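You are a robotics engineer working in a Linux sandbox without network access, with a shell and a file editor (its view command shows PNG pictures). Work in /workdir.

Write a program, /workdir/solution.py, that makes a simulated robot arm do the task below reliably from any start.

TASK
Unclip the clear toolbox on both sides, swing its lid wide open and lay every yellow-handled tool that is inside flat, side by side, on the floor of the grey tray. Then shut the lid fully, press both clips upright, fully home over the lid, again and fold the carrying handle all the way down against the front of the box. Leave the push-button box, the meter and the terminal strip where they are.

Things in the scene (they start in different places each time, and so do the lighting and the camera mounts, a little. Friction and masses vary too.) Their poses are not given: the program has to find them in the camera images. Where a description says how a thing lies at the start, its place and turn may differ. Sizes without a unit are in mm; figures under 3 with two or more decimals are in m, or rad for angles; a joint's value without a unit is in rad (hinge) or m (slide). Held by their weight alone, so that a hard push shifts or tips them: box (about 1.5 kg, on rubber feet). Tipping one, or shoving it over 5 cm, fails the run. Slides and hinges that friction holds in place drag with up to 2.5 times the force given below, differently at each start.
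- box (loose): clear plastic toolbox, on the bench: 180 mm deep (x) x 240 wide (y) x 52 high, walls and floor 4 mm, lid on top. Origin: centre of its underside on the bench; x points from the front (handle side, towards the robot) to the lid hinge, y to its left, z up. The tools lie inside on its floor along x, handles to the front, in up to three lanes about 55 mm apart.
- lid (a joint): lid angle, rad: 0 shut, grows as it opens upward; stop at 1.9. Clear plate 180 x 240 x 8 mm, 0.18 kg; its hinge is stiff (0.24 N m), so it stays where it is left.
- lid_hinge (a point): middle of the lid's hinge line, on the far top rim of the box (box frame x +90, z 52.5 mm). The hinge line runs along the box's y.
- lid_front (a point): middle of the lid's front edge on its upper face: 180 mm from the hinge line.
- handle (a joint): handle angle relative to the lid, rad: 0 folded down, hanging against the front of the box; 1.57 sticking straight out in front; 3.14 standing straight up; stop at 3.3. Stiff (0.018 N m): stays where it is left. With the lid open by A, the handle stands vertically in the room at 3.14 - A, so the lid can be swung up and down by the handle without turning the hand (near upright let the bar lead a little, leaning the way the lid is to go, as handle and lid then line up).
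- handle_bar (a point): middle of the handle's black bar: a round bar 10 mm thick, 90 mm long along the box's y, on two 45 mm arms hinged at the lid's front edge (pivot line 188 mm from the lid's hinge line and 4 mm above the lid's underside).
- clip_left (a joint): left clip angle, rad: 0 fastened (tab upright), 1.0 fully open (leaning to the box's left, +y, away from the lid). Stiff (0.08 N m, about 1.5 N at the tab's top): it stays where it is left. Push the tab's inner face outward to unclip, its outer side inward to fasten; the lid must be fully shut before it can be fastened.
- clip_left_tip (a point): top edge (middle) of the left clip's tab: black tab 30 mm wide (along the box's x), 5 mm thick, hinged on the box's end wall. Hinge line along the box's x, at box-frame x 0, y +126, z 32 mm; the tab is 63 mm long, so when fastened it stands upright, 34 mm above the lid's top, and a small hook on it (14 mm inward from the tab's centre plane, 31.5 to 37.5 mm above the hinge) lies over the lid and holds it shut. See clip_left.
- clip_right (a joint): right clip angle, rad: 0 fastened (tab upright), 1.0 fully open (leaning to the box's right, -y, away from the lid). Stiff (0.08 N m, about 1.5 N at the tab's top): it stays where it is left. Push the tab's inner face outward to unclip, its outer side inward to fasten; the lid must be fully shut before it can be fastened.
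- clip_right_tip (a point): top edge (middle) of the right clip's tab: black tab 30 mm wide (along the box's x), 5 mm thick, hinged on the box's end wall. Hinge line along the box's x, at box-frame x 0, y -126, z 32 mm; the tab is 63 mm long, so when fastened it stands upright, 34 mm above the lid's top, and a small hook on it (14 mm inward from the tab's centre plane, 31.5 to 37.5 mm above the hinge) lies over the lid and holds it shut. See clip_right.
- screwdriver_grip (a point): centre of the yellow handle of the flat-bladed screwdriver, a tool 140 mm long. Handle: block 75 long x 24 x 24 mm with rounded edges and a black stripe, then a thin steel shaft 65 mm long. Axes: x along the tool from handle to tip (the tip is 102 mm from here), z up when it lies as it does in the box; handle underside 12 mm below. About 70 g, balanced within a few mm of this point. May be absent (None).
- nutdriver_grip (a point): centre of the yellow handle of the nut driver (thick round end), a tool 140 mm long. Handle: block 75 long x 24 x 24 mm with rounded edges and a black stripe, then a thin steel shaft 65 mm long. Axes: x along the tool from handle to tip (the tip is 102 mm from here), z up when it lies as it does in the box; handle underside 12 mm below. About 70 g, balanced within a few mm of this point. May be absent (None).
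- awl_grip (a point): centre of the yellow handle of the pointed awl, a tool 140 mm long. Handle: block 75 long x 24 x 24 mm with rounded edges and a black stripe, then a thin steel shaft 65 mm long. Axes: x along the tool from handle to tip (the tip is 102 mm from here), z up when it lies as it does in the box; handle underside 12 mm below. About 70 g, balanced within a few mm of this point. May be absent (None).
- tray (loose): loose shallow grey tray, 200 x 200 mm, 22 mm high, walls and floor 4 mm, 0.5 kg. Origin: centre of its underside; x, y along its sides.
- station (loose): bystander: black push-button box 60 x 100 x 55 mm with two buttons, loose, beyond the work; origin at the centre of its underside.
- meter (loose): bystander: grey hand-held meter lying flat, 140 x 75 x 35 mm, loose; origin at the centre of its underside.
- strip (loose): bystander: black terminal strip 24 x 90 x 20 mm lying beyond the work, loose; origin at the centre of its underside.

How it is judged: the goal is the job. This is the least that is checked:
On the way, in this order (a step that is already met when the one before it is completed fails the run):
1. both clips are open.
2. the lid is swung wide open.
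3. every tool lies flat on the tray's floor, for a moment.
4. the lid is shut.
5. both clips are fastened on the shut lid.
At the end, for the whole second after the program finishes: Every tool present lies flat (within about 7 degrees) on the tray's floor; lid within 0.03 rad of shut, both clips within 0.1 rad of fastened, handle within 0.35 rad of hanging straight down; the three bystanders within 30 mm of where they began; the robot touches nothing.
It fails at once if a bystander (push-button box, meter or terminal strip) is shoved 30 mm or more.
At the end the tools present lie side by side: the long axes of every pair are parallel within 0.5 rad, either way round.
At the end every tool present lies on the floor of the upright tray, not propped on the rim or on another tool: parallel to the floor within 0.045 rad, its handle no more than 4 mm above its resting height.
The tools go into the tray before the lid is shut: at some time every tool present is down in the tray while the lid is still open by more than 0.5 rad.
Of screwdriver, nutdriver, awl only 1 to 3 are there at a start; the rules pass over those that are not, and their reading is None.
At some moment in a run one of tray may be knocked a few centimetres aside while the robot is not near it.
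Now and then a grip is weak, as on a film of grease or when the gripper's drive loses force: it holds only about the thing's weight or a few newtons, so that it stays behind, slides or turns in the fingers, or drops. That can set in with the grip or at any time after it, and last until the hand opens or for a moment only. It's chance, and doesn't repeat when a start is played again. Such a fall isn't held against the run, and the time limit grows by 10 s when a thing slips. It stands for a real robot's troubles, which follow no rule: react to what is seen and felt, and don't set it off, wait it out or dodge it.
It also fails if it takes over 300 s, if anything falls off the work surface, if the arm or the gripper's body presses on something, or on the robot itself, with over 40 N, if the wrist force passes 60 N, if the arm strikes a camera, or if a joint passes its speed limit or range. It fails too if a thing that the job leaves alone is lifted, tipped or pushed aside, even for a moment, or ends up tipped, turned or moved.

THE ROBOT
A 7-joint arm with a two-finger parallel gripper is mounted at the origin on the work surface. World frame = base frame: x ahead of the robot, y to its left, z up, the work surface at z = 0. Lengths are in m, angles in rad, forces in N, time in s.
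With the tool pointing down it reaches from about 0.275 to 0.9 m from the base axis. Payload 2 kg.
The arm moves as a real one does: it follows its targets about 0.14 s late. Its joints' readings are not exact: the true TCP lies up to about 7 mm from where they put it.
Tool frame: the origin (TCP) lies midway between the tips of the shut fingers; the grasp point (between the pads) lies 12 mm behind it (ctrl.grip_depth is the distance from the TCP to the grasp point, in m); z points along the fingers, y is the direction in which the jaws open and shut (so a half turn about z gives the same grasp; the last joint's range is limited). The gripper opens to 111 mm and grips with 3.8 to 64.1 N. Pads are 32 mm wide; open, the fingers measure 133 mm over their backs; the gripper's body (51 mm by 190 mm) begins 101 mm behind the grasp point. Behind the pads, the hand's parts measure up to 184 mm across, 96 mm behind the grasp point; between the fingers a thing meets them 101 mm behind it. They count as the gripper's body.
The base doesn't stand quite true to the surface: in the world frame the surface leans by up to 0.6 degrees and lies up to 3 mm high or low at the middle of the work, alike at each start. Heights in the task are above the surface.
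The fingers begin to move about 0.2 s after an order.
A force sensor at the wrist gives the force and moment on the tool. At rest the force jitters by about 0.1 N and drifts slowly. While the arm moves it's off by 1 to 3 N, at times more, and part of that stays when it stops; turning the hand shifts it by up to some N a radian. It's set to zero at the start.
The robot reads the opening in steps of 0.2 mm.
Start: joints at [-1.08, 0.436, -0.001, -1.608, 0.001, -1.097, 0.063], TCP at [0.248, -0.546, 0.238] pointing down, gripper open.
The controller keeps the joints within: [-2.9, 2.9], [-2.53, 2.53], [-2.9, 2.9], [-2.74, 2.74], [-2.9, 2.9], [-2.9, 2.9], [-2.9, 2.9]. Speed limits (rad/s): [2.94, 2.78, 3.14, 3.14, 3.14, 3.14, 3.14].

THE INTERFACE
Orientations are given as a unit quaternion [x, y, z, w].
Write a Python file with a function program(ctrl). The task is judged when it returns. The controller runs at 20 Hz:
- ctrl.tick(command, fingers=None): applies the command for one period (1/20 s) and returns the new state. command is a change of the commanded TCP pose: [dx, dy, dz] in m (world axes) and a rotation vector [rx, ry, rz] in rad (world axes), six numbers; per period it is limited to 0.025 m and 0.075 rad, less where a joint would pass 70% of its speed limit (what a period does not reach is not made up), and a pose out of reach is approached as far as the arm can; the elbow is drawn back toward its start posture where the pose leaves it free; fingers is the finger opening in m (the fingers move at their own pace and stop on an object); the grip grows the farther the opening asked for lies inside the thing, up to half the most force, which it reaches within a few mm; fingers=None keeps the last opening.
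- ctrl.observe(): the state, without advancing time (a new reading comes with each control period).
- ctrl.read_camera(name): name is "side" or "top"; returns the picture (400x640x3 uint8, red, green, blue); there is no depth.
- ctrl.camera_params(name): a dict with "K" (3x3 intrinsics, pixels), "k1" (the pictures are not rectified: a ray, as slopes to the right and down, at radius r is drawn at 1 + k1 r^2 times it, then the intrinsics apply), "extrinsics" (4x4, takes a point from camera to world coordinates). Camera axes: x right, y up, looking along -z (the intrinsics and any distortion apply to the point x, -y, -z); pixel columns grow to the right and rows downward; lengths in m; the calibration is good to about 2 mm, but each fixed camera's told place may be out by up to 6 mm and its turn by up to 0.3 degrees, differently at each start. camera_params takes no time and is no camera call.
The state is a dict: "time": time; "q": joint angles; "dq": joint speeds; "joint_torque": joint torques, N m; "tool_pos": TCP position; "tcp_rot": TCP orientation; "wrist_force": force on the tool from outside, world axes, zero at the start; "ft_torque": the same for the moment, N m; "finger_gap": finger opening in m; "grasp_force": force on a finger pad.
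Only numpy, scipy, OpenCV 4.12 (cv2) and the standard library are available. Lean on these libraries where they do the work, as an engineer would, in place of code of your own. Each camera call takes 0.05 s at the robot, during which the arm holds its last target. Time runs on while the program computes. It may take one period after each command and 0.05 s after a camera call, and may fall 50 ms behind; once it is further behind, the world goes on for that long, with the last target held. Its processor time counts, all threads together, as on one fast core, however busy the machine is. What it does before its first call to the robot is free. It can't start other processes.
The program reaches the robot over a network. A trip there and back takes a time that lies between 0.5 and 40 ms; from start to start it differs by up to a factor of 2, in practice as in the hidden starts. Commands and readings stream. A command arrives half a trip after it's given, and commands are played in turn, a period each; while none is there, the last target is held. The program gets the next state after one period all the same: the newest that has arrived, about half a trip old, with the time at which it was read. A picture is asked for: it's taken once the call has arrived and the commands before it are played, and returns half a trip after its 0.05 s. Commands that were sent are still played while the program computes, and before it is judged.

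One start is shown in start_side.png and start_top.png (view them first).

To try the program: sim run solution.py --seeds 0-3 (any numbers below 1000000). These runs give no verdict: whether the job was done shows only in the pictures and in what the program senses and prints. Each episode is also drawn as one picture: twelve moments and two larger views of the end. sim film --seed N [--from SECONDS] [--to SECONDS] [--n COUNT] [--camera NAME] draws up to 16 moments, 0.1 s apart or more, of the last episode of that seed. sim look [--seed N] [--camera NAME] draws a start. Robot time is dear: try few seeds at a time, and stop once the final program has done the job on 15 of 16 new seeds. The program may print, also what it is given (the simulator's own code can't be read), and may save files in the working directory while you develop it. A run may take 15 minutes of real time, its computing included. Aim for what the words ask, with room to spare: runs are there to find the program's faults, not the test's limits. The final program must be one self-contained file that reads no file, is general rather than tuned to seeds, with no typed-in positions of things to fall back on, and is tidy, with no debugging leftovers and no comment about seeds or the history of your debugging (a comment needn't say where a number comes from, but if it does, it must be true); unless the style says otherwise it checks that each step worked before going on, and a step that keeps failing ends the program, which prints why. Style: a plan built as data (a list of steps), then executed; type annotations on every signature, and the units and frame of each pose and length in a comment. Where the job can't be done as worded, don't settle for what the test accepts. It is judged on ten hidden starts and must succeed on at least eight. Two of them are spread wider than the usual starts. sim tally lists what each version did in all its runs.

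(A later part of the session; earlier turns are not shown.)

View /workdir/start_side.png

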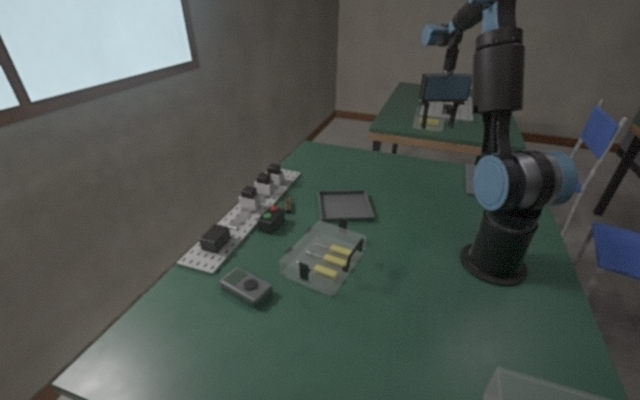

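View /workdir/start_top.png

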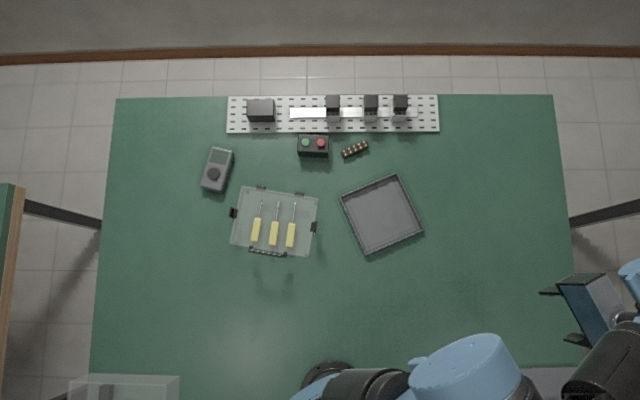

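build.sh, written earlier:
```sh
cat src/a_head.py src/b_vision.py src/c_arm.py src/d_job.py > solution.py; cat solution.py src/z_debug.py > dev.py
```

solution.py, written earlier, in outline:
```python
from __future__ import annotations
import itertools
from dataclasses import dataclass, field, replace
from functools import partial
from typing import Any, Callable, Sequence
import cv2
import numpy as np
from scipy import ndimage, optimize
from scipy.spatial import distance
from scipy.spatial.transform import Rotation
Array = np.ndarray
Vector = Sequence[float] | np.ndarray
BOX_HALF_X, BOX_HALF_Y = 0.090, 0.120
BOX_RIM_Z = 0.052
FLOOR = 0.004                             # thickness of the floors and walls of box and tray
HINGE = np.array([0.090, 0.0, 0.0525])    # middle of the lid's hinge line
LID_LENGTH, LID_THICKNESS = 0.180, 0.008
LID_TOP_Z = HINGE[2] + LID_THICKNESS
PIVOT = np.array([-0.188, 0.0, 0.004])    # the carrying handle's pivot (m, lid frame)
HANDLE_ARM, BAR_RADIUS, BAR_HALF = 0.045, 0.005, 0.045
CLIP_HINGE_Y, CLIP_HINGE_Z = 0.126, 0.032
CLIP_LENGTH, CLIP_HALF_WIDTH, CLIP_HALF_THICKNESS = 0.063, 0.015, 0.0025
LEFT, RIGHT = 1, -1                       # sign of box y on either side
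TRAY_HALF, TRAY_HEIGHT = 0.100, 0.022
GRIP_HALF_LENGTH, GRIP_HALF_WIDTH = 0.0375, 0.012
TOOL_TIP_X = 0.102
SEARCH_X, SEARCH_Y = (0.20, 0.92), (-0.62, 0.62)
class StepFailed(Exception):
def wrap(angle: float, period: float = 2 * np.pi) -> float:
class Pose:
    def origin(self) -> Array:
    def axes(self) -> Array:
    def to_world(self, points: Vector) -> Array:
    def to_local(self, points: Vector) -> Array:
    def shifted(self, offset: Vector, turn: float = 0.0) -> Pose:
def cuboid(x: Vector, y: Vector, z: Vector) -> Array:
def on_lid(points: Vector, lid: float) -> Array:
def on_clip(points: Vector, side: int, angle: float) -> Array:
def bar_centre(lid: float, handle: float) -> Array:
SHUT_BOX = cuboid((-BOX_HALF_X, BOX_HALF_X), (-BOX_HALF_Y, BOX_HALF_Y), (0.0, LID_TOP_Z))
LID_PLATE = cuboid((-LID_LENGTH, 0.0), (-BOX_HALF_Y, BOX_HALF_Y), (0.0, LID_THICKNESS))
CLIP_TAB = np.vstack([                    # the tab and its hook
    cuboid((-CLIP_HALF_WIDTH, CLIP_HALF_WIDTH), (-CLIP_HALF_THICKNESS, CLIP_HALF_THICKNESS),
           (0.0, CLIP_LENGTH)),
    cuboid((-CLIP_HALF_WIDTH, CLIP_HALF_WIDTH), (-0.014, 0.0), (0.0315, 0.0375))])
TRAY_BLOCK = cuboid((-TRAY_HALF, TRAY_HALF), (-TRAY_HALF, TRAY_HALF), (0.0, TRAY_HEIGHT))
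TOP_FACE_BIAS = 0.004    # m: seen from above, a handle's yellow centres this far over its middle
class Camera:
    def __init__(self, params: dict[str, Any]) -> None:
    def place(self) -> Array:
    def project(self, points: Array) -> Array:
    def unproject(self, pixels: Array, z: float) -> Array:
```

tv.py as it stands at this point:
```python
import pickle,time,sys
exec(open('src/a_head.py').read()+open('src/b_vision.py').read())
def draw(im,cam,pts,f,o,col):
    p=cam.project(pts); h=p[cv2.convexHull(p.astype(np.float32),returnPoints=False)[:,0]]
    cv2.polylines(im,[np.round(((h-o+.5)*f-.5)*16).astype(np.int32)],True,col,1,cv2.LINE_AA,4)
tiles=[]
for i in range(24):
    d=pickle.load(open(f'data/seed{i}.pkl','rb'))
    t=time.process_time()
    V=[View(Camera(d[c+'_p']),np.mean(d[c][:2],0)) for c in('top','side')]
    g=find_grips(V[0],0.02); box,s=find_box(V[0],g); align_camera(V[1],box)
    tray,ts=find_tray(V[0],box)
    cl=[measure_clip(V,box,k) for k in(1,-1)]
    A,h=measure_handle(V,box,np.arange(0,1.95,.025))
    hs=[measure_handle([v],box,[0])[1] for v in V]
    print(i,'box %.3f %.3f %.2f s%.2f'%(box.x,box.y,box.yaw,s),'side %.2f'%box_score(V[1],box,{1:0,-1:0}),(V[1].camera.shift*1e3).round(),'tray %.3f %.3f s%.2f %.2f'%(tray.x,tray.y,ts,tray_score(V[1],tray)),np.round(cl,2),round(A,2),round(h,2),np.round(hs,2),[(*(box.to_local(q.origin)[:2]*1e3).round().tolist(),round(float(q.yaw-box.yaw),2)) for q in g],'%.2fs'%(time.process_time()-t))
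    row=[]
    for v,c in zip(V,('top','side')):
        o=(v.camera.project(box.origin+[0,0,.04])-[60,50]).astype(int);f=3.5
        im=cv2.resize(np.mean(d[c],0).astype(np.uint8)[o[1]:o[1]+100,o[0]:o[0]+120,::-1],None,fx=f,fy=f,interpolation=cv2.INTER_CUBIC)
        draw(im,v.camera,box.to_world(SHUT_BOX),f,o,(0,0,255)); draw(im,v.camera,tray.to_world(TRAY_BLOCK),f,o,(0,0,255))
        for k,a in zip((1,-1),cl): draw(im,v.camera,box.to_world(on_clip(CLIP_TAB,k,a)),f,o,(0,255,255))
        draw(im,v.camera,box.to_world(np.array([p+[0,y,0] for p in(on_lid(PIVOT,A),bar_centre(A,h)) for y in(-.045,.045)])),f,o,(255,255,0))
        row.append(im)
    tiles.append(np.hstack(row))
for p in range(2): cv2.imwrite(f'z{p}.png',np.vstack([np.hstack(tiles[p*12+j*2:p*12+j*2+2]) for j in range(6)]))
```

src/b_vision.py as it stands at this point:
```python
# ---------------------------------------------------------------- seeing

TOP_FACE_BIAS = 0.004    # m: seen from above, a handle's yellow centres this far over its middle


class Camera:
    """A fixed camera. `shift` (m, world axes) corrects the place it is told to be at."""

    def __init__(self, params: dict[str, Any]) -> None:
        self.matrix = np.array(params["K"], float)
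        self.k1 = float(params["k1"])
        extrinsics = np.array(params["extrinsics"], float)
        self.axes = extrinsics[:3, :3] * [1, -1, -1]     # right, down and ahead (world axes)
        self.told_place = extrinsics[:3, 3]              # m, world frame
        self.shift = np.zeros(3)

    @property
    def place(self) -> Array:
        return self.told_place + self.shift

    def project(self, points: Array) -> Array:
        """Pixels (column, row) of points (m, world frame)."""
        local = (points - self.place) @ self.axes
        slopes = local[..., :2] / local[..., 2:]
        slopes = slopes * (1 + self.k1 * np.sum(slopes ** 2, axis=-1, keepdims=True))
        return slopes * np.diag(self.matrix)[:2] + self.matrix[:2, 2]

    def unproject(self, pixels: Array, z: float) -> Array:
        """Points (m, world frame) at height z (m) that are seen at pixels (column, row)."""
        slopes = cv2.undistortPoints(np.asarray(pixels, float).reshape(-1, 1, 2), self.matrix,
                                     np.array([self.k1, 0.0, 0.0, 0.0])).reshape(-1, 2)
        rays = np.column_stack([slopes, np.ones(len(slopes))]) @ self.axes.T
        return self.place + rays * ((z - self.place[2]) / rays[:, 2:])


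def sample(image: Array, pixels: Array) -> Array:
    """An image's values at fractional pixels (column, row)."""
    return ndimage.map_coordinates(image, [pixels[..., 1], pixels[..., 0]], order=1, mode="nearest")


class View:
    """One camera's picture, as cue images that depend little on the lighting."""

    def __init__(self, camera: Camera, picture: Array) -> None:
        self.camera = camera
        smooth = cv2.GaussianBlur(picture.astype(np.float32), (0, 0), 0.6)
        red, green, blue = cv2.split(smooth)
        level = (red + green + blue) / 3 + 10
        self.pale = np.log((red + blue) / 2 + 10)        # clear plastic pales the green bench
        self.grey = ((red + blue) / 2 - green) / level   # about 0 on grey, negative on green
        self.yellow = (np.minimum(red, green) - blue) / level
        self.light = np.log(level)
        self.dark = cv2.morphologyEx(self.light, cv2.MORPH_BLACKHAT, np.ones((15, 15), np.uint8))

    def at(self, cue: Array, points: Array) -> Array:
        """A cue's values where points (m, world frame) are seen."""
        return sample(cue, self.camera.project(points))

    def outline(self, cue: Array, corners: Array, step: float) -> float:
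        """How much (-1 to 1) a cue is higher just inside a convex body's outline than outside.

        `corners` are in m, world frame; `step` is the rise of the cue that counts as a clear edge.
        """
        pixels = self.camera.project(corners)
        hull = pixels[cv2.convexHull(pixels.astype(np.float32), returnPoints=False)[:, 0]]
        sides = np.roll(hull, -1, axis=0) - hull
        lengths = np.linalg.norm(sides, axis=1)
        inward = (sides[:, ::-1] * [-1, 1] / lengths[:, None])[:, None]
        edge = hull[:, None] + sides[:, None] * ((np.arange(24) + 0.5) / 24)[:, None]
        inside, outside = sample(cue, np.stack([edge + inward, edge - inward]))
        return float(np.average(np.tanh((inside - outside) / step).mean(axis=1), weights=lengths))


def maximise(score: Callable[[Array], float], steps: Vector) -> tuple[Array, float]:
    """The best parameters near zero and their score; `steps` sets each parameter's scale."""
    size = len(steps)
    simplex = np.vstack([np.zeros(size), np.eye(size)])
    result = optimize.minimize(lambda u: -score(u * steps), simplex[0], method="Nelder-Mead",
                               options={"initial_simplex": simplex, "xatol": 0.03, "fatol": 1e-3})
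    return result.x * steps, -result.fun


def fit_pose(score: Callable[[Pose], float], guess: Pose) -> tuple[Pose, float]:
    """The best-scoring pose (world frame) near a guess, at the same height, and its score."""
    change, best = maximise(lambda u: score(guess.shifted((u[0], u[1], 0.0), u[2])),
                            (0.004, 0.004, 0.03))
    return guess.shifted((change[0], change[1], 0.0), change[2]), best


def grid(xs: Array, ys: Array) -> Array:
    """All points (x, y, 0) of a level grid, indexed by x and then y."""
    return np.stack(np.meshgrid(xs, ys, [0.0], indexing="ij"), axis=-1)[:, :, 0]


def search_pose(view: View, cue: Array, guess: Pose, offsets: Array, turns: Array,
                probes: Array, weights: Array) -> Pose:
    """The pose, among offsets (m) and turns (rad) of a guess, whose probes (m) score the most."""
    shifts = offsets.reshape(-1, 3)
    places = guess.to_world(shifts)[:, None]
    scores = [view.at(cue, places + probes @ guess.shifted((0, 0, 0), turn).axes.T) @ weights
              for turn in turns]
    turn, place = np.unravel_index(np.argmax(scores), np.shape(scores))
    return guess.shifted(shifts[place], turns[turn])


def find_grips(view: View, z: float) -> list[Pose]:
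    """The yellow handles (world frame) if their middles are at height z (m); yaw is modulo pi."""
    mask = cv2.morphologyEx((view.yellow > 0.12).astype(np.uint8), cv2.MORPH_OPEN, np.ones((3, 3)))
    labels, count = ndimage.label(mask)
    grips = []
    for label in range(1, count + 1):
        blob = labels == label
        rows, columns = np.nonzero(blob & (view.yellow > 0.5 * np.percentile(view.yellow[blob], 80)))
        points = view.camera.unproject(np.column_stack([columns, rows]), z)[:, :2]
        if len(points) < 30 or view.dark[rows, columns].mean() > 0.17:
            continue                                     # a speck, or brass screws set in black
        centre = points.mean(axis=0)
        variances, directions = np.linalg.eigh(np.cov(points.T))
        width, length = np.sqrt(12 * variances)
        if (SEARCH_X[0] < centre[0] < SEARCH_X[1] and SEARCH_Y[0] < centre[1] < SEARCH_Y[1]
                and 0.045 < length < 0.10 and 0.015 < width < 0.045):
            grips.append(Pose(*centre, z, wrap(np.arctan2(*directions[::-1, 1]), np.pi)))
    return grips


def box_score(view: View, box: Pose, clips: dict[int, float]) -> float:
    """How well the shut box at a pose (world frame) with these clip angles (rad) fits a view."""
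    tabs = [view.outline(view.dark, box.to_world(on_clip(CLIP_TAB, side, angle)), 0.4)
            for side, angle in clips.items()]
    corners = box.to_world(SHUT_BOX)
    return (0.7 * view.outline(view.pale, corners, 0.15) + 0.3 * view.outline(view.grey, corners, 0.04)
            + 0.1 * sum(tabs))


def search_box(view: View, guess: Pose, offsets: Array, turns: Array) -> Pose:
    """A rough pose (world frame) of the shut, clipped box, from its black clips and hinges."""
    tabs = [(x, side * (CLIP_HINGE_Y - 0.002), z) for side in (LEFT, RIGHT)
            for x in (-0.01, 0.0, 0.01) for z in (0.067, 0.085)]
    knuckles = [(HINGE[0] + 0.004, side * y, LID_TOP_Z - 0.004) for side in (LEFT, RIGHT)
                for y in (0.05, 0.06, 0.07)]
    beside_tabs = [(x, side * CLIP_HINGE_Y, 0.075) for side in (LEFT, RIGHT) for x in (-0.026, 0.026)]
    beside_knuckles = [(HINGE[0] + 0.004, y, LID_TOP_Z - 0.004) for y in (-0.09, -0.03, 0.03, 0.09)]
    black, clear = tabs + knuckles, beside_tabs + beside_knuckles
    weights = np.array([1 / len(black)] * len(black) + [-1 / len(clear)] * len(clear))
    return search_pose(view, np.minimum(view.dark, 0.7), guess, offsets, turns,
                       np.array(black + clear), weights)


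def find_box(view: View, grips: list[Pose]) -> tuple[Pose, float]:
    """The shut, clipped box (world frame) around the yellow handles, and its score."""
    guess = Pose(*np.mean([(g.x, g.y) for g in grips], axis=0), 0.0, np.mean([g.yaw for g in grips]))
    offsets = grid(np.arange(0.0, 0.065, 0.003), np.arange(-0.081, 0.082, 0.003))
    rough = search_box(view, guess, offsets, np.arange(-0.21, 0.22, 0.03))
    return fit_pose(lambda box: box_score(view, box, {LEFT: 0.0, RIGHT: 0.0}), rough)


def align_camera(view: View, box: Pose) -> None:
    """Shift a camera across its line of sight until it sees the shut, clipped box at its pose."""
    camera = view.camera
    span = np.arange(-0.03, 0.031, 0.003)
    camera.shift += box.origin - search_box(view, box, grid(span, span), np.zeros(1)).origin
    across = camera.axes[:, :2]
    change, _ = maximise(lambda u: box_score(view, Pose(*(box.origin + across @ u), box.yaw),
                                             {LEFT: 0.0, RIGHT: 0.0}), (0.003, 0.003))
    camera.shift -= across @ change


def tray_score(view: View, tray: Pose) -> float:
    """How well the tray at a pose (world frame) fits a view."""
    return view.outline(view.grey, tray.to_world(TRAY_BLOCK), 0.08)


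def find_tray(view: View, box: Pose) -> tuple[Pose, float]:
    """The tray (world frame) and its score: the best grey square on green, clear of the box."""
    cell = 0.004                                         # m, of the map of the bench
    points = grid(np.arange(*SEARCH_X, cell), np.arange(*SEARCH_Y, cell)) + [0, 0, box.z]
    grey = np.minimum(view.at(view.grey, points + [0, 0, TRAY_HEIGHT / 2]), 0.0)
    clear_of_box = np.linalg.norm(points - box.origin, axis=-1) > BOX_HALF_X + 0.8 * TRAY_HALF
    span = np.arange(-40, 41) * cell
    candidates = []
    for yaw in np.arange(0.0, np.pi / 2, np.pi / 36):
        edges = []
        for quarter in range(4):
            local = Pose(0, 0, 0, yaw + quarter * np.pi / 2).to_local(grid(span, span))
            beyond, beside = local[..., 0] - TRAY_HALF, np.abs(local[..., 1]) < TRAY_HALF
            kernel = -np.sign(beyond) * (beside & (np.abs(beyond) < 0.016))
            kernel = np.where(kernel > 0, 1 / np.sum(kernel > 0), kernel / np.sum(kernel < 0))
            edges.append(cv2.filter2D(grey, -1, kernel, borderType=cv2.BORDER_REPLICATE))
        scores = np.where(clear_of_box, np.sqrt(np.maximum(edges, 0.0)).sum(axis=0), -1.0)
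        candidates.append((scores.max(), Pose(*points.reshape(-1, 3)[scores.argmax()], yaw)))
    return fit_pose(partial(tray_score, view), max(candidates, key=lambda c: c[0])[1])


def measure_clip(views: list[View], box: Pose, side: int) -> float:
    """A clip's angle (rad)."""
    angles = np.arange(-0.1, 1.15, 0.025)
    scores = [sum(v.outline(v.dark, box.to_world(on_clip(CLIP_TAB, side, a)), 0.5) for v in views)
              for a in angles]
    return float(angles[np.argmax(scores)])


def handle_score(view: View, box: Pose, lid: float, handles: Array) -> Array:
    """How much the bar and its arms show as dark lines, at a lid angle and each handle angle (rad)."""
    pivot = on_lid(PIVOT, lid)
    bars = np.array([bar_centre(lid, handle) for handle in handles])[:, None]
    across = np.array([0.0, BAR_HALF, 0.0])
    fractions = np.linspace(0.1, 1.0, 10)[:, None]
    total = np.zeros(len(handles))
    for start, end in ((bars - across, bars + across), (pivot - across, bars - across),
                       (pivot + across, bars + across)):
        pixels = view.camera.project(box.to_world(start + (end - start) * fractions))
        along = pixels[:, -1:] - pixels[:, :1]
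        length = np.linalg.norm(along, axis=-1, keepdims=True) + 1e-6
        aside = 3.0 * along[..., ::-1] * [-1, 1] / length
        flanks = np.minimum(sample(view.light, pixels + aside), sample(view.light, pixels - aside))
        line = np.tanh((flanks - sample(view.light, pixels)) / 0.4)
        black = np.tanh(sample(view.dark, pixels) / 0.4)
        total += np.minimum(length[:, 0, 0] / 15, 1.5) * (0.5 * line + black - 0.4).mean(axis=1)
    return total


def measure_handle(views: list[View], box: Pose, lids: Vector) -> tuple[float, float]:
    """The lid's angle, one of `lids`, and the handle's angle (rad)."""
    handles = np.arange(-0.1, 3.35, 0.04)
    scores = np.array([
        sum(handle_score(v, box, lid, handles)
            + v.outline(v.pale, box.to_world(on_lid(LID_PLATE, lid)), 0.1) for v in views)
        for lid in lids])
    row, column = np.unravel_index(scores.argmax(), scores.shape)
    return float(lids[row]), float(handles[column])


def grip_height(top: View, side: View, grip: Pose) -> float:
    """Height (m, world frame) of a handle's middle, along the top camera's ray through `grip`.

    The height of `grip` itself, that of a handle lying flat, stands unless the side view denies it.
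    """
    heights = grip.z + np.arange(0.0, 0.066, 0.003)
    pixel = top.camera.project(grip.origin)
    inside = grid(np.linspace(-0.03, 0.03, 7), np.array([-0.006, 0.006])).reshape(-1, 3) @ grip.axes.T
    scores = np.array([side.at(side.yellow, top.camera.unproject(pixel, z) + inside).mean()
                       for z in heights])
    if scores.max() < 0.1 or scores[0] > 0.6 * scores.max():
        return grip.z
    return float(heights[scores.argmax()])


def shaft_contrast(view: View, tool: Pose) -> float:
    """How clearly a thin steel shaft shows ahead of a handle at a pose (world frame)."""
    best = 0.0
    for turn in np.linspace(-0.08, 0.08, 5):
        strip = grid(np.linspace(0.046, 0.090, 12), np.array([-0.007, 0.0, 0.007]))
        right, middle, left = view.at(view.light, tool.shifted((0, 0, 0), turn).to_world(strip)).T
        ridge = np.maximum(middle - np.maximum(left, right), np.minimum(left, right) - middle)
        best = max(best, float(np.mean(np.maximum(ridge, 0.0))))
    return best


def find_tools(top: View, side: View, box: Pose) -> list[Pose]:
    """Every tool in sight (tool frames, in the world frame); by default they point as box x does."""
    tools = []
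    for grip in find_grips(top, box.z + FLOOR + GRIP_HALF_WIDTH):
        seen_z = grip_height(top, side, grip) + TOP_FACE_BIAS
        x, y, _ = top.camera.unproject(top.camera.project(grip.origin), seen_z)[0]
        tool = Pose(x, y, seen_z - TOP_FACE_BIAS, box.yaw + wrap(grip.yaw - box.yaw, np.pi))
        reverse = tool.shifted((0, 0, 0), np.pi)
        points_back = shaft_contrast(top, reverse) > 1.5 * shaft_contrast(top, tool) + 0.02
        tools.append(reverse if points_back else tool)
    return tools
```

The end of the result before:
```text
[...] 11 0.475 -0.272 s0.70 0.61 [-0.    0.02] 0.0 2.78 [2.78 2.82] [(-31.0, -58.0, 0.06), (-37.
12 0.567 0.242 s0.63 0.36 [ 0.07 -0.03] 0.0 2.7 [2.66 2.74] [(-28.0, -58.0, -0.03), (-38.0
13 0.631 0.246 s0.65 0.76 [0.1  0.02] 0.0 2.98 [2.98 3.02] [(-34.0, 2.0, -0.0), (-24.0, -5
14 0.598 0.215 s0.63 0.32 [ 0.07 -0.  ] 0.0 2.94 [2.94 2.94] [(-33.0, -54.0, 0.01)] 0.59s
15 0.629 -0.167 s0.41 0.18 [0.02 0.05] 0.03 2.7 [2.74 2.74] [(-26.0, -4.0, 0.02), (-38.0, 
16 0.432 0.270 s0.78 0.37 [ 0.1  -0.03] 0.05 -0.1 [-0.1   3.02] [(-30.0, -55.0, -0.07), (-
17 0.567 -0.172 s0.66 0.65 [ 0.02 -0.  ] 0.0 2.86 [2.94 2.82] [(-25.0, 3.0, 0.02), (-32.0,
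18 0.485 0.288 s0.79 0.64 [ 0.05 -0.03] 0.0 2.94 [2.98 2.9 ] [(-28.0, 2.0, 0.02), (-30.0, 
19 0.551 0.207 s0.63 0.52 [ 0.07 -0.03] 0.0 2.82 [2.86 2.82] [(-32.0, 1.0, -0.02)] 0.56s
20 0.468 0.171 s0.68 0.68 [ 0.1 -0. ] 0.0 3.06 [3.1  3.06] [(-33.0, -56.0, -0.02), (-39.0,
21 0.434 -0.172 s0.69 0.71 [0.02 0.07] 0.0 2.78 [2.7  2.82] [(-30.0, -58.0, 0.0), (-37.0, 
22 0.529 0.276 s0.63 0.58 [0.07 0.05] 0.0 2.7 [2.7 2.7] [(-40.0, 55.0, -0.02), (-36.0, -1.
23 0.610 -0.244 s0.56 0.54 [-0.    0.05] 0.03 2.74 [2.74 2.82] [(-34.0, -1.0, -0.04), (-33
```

```bash
cd /workdir; python3 - <<'E'
s=open('src/b_vision.py').read()
a=s.index("    fractions = np.linspace(0.1"); b=s.index("def measure_handle")
s=s[:a]+'''    lines = ((bars - across, bars + across, 16), (pivot - across, bars - across, 8),
             (pivot + across, bars + across, 8))
    pixels, aside = [], []
    for start, end, count in lines:
        line = view.camera.project(box.to_world(start + (end - start) * np.linspace(0.1, 0.95, count)[:, None]))
        along = np.gradient(line, axis=1)
        pixels.append(line)
        aside.append(3.0 * along[..., ::-1] * [-1, 1] / (np.linalg.norm(along, axis=-1, keepdims=True) + 1e-9))
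    pixels, aside = np.hstack(pixels), np.hstack(aside)
    flanks = np.minimum(sample(view.light, pixels + aside), sample(view.light, pixels - aside))
    evidence = (0.5 * np.tanh((flanks - sample(view.light, pixels)) / 0.4)
                + np.tanh(sample(view.dark, pixels) / 0.4) - 0.45)
    crowding = np.array([np.exp(-distance.cdist(p, p, "sqeuclidean") / 8).sum(axis=1) for p in pixels])
    return 0.3 * np.sum(evidence / crowding, axis=1)     # parts that overlap in the picture count once


'''+s[b:]
s=s.replace("np.arange(-0.1, 3.35, 0.04)","np.arange(0.0, 3.33, 0.04)")
open('src/b_vision.py','w').write(s)
E
python3 tv.py | sed -E 's/^([0-9]+) .*tray[^[]*/\1/; s/\[\(.*\)\]//'; sh build.sh; time sim run dev.py --seeds 1
```

```text
0[-0.    0.05] 0.0 2.92 [0.12 2.92]  0.76s
1[ 0.05 -0.  ] 0.0 3.08 [3.08 3.12]  0.75s
2[-0.    0.05] 0.0 2.8 [0.12 2.8 ]  0.75s
3[0.1  0.05] 0.0 2.88 [2.92 2.84]  0.73s
4[0.05 0.02] 0.0 3.08 [3.04 3.16]  0.72s
5[ 0.05 -0.  ] 0.0 3.0 [3.04 2.96]  0.71s
6[0.02 0.02] 0.0 3.04 [3.12 3.  ]  0.71s
7[0.05 0.02] 0.0 2.72 [2.72 2.72]  0.72s
8[0.02 0.05] 0.0 2.92 [2.88 2.92]  0.71s
9[0.07 0.02] 0.0 2.76 [2.72 2.8 ]  0.71s
10[-0.    0.02] 0.0 2.8 [2.8 2.8]  0.71s
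11[-0.    0.02] 0.0 2.8 [2.76 2.8 ]  0.71s
12[ 0.07 -0.03] 0.0 2.68 [2.68 2.72]  0.72s
13[0.1  0.02] 0.0 2.96 [2.96 3.  ]  0.69s
14[ 0.07 -0.  ] 0.0 2.96 [2.96 2.96]  0.69s
15[0.02 0.05] 0.03 2.68 [2.76 2.72]  0.69s
16[ 0.1  -0.03] 0.0 3.04 [3.04 3.  ]  0.68s
17[ 0.02 -0.  ] 0.0 2.88 [2.96 2.8 ]  0.69s
18[ 0.05 -0.03] 0.0 2.96 [2.96 2.88]  0.71s
19[ 0.07 -0.03] 0.0 2.84 [2.84 2.8 ]  0.71s
20[ 0.1 -0. ] 0.0 3.08 [3.08 3.04]  0.71s
21[0.02 0.07] 0.0 2.76 [2.72 2.8 ]  0.69s
22[0.07 0.05] 0.0 2.68 [2.68 2.72]  0.69s
23[-0.    0.05] 0.03 2.72 [2.76 2.84]  0.69s
seed 1: ran (128.82 s, 4.35 s of it while the program computed)
  peaks (forces smoothed over 0.04 s; joint_speed as a share of its limit): {'wrist_N': 32.61, 'joint_speed': 0.69}
  printed:
    key 0.328611
      0.0 box (544 -221 0 0.37) tray (548 200 0 -0.03) lid 0.00 h 3.08 clips 0.05 -0.00 
      17.0 box (550 -234 5 0.37) tray (554 186 5 -0.03) lid 0.00 h 3.08 clips 0.05 -0.00 
      shift [  5.808 -13.768   4.872]
      25.1 box (550 -234 5 0.37) tray (554 186 5 -0.03) lid 0.00 h 3.08 clips 0.90 1.10 B(-40 -52 16 -0.01) B(-34 53 16 0.02)
      34.6 box (550 -234 5 0.37) tray (554 186 5 -0.03) lid 1.10 h 2.12 clips 1.02 1.10 B(-42 -53 16 -0.02) B(-35 51 16 0.04)
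      40.9 box (550 -234 5 0.37) tray (554 186 5 -0.03) lid 1.80 h 2.12 clips 1.05 1.10 B(-42 -53 16 -0.02) B(-35 51 16 0.04)
      55.8 box (550 -234 5 0.37) tray (510 130 5 -0.04) lid 1.80 h 2.12 clips 0.95 1.12 B(-42 -53 16 -0.02) T(-35 25 16 0.00)
      72.0 box (550 -234 5 0.37) tray (510 130 5 -0.04) lid 1.80 h 2.12 clips 0.92 1.10 T(-35 25 16 0.01) T(-36 -28 16 0.01)
      83.1 box (550 -234 5 0.37) tray (510 130 5 -0.04) lid 0.00 h 2.04 clips 0.90 1.10 T(-36 24 16 0.01) T(-36 -29 16 -0.00)
      96.1 box (550 -234 5 0.37) tray (510 130 5 -0.04) lid 0.00 h 2.04 clips 0.02 -0.00 T(-36 24 16 0.01) T(-36 -29 16 -0.01)
      104.7 box (550 -234 5 0.37) tray (510 130 5 -0.04) lid 0.00 h 3.12 clips 0.02 -0.00 T(-36 24 16 0.01) T(-36 -29 16 -0.00)
      115.8 box (550 -234 5 0.37) tray (510 130 5 -0.04) lid 0.00 h 3.12 clips 0.02 -0.00 T(-36 24 16 0.01) T(-36 -29 16 -0.01)
      127.0 box (550 -234 5 0.37) tray (510 130 5 -0.04) lid 0.00 h 3.12 clips 0.02 -0.00 T(-36 24 16 0.01) T(-36 -29 16 -0.01)
    Stopped: could not fold the handle down: its check does not hold.
      feels: place_tool [ 75.9 391.2   4.3]; place_tool [ 54.5 341.6   3.9]; shut_lid [-49.2  88.1  60.3]; fasten_clip [  -0.8 -139.    87.3]; fasten_clip [ -0.7 137.8  87.1]; fold_handle [-121.4    0.1    6. ]; fold_handle [-121.4   -0.     6. ]; fold_handle [-121.4   -0.     6.1]
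seed 1 drawn, picture: /workdir/pics/film_26_1.png
1 run

real	1m23.657s
user	0m0.031s
sys	0m0.001s
```

View /workdir/pics/film_26_1.png

```bash
cd /workdir; cat > an.py <<'E'
import pickle,sys,itertools
from solution import *
np.set_printoptions(precision=2,suppress=True,linewidth=220)
def load(key): return pickle.load(open(f'runs/{key}.pkl','rb'))
def views(d,L):
    V=[]
    for c in('top','side'):
        cam=Camera(d['p'][c]);cam.shift=L['shift'][c];V.append(View(cam,L['im'][c].astype(np.float32)))
    return V
def draw(im,cam,pts,f,o,col):
    p=cam.project(pts); h=p[cv2.convexHull(p.astype(np.float32),returnPoints=False)[:,0]]
    cv2.polylines(im,[np.round(((h-o+.5)*f-.5)*16).astype(np.int32)],True,col,1,cv2.LINE_AA,4)
def tile(d,L,overlay=True,w=230,h=150,f=3,focus=None):
    box=Pose(*L['box']);tray=Pose(*L['tray']);row=[]
    for v,c in zip(views(d,L),('top','side')):
        ctr=(box.origin+tray.origin)/2+[0,0,.07] if focus is None else box.origin+[0,0,.04]
        o=(v.camera.project(ctr)-[w/2,h/2]).astype(int)
        src=L['im'][c].astype(np.float32)[o[1]:o[1]+h,o[0]:o[0]+w,::-1]
        im=cv2.resize(np.clip(src*120/src.mean(),0,255).astype(np.uint8),None,fx=f,fy=f,interpolation=cv2.INTER_CUBIC)
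        if overlay:
            draw(im,v.camera,box.to_world(on_lid(LID_PLATE,L['lid'])),f,o,(0,0,255)); draw(im,v.camera,tray.to_world(TRAY_BLOCK),f,o,(0,0,255))
            for k,a in L['clips'].items(): draw(im,v.camera,box.to_world(on_clip(CLIP_TAB,k,a)),f,o,(0,255,255))
            draw(im,v.camera,box.to_world(np.array([p+[0,y,0] for p in(on_lid(PIVOT,L['lid']),bar_centre(L['lid'],L['handle'])) for y in(-.045,.045)])),f,o,(255,255,0))
            for t in L['tools']: draw(im,v.camera,tool_points(Pose(*t)),f,o,(255,0,255))
        cv2.putText(im,'%.0f'%L['t'],(5,20),0,.7,(0,0,255),2);row.append(im)
    return np.hstack(row)
def forces(d):
    box=Pose(*d['looks'][1]['box'])
    for tag,g in itertools.groupby(d['log'],key=lambda l:l[0]):
        g=list(g);F=np.array([l[2]['wrist_force'] for l in g])@box.axes;F=F-np.median(F,0)
        print('%-14s %.1f-%.1f'%(tag,g[0][2]['time'],g[-1][2]['time']),F.min(0),F.max(0),'dq',np.abs([l[2]['dq'] for l in g]).max(0),'q7 %.1f'%max(abs(l[2]['q'][6]) for l in g))
if __name__=='__main__':
    d=load(sys.argv[1])
    if len(sys.argv)==2: forces(d)
    else: cv2.imwrite('z0.png',np.vstack([tile(d,d['looks'][int(i.rstrip('r'))],not i.endswith('r')) for i in sys.argv[2:]]))
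E
python3 an.py 0.328611; python3 an.py 0.328611 3 4 6 9r
```

View /workdir/z0.png

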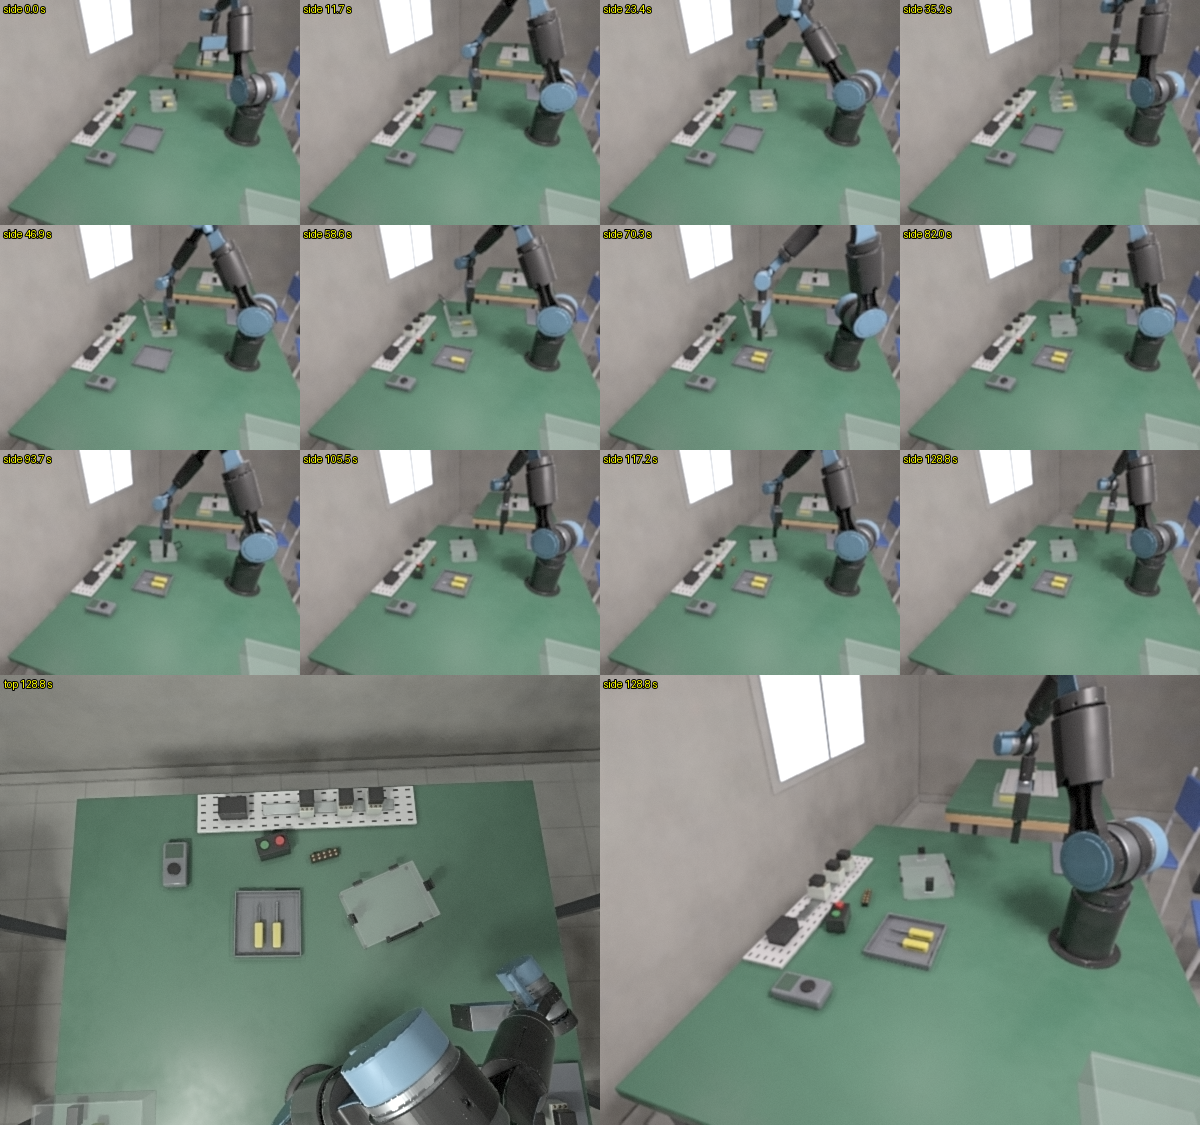

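```text
touch_box      0.5-17.0 [-5.47 -6.   -2.11] [ 2.33  4.74 17.06] dq [0.55 0.5  0.3  0.81 0.22 0.67 0.58] q7 0.8
open_clip      17.0-23.3 [-2.1  -4.01 -2.86] [1.84 2.7  2.02] dq [0.69 0.51 0.15 0.78 0.1  0.67 0.55] q7 0.9
look           23.3-25.1 [-1.88 -1.45 -1.91] [2.46 2.08 2.06] dq [0.41 0.45 0.25 0.84 0.16 0.39 0.3 ] q7 1.0
lift_lid       25.6-32.7 [-1.99 -1.97 -8.47] [2.81 3.46 1.66] dq [0.76 0.22 0.21 0.32 0.17 0.32 1.76] q7 1.0
look           32.8-34.6 [-2.62 -2.92 -1.16] [1.26 1.14 1.23] dq [0.66 0.39 0.14 0.53 0.02 0.2  2.15] q7 1.0
push_lid_open  35.4-39.4 [-2.52 -3.02 -1.21] [2.58 1.66 1.85] dq [0.6  0.31 0.3  0.43 0.11 0.32 0.48] q7 1.0
look           39.5-40.9 [-1.61 -1.68 -1.34] [1.97 2.49 0.66] dq [0.68 0.29 0.29 0.45 0.12 0.17 0.6 ] q7 1.0
pick_tool      41.7-47.3 [-1.74 -3.07 -2.17] [1.79 1.23 1.52] dq [0.62 0.37 0.31 0.24 0.12 0.52 0.43] q7 1.0
place_tool     47.7-53.6 [-3.86 -0.96 -2.07] [ 2.23  4.06 35.38] dq [1.06 0.49 0.16 0.83 0.1  0.42 1.37] q7 0.7
look           53.7-55.8 [-3.27 -3.42 -2.19] [2.45 1.92 1.98] dq [0.92 0.53 0.21 0.83 0.08 0.65 1.07] q7 1.1
pick_tool      56.6-63.4 [-1.13 -2.51 -2.26] [0.97 1.27 3.04] dq [1.   0.39 0.21 0.71 0.09 0.45 1.36] q7 1.1
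place_tool     63.7-69.7 [-3.31 -0.45 -2.16] [ 2.04  5.22 34.01] dq [1.06 0.4  0.17 0.71 0.12 0.44 1.27] q7 0.8
look           69.7-72.0 [-2.38 -3.51 -1.87] [2.23 2.33 2.36] dq [0.93 0.5  0.2  0.72 0.09 0.67 1.07] q7 1.1
shut_lid       72.8-81.5 [-1.66 -2.69 -3.47] [ 2.6   4.75 22.15] dq [0.81 0.5  0.34 0.76 0.1  0.95 1.22] q7 1.1
look           81.6-83.1 [-1.62 -2.05 -1.38] [1.55 1.7  1.78] dq [0.79 0.24 0.22 0.24 0.1  0.28 0.53] q7 1.1
fasten_clip    83.9-94.2 [-1.91 -6.34 -3.21] [1.63 8.72 4.36] dq [0.7  0.46 0.29 0.92 0.21 0.59 0.62] q7 1.1
look           94.2-96.1 [-1.95 -2.41 -1.29] [2.45 1.96 1.39] dq [0.85 0.29 0.23 0.29 0.1  0.4  0.64] q7 1.1
fold_handle    96.6-102.9 [-7.15 -3.31 -1.96] [2.36 0.97 2.28] dq [0.59 0.27 0.28 0.19 0.15 0.37 0.27] q7 1.1
look           103.0-104.7 [-1.57 -1.77 -1.64] [1.72 1.48 2.17] dq [0.64 0.58 0.26 0.22 0.13 0.72 0.27] q7 1.1
fold_handle    105.2-114.1 [-6.87 -3.1  -1.16] [1.94 0.88 2.5 ] dq [0.62 0.24 0.26 0.35 0.14 0.32 0.4 ] q7 1.1
look           114.1-115.8 [-1.83 -2.33 -1.94] [1.91 1.17 2.48] dq [0.64 0.57 0.26 0.22 0.13 0.72 0.27] q7 1.1
fold_handle    116.3-125.2 [-6.68 -2.95 -1.32] [1.84 0.86 2.89] dq [0.62 0.24 0.26 0.35 0.14 0.32 0.4 ] q7 1.1
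look           125.3-127.0 [-2.52 -2.9  -2.17] [2.59 1.17 1.79] dq [0.64 0.57 0.26 0.22 0.13 0.72 0.27] q7 1.1
```

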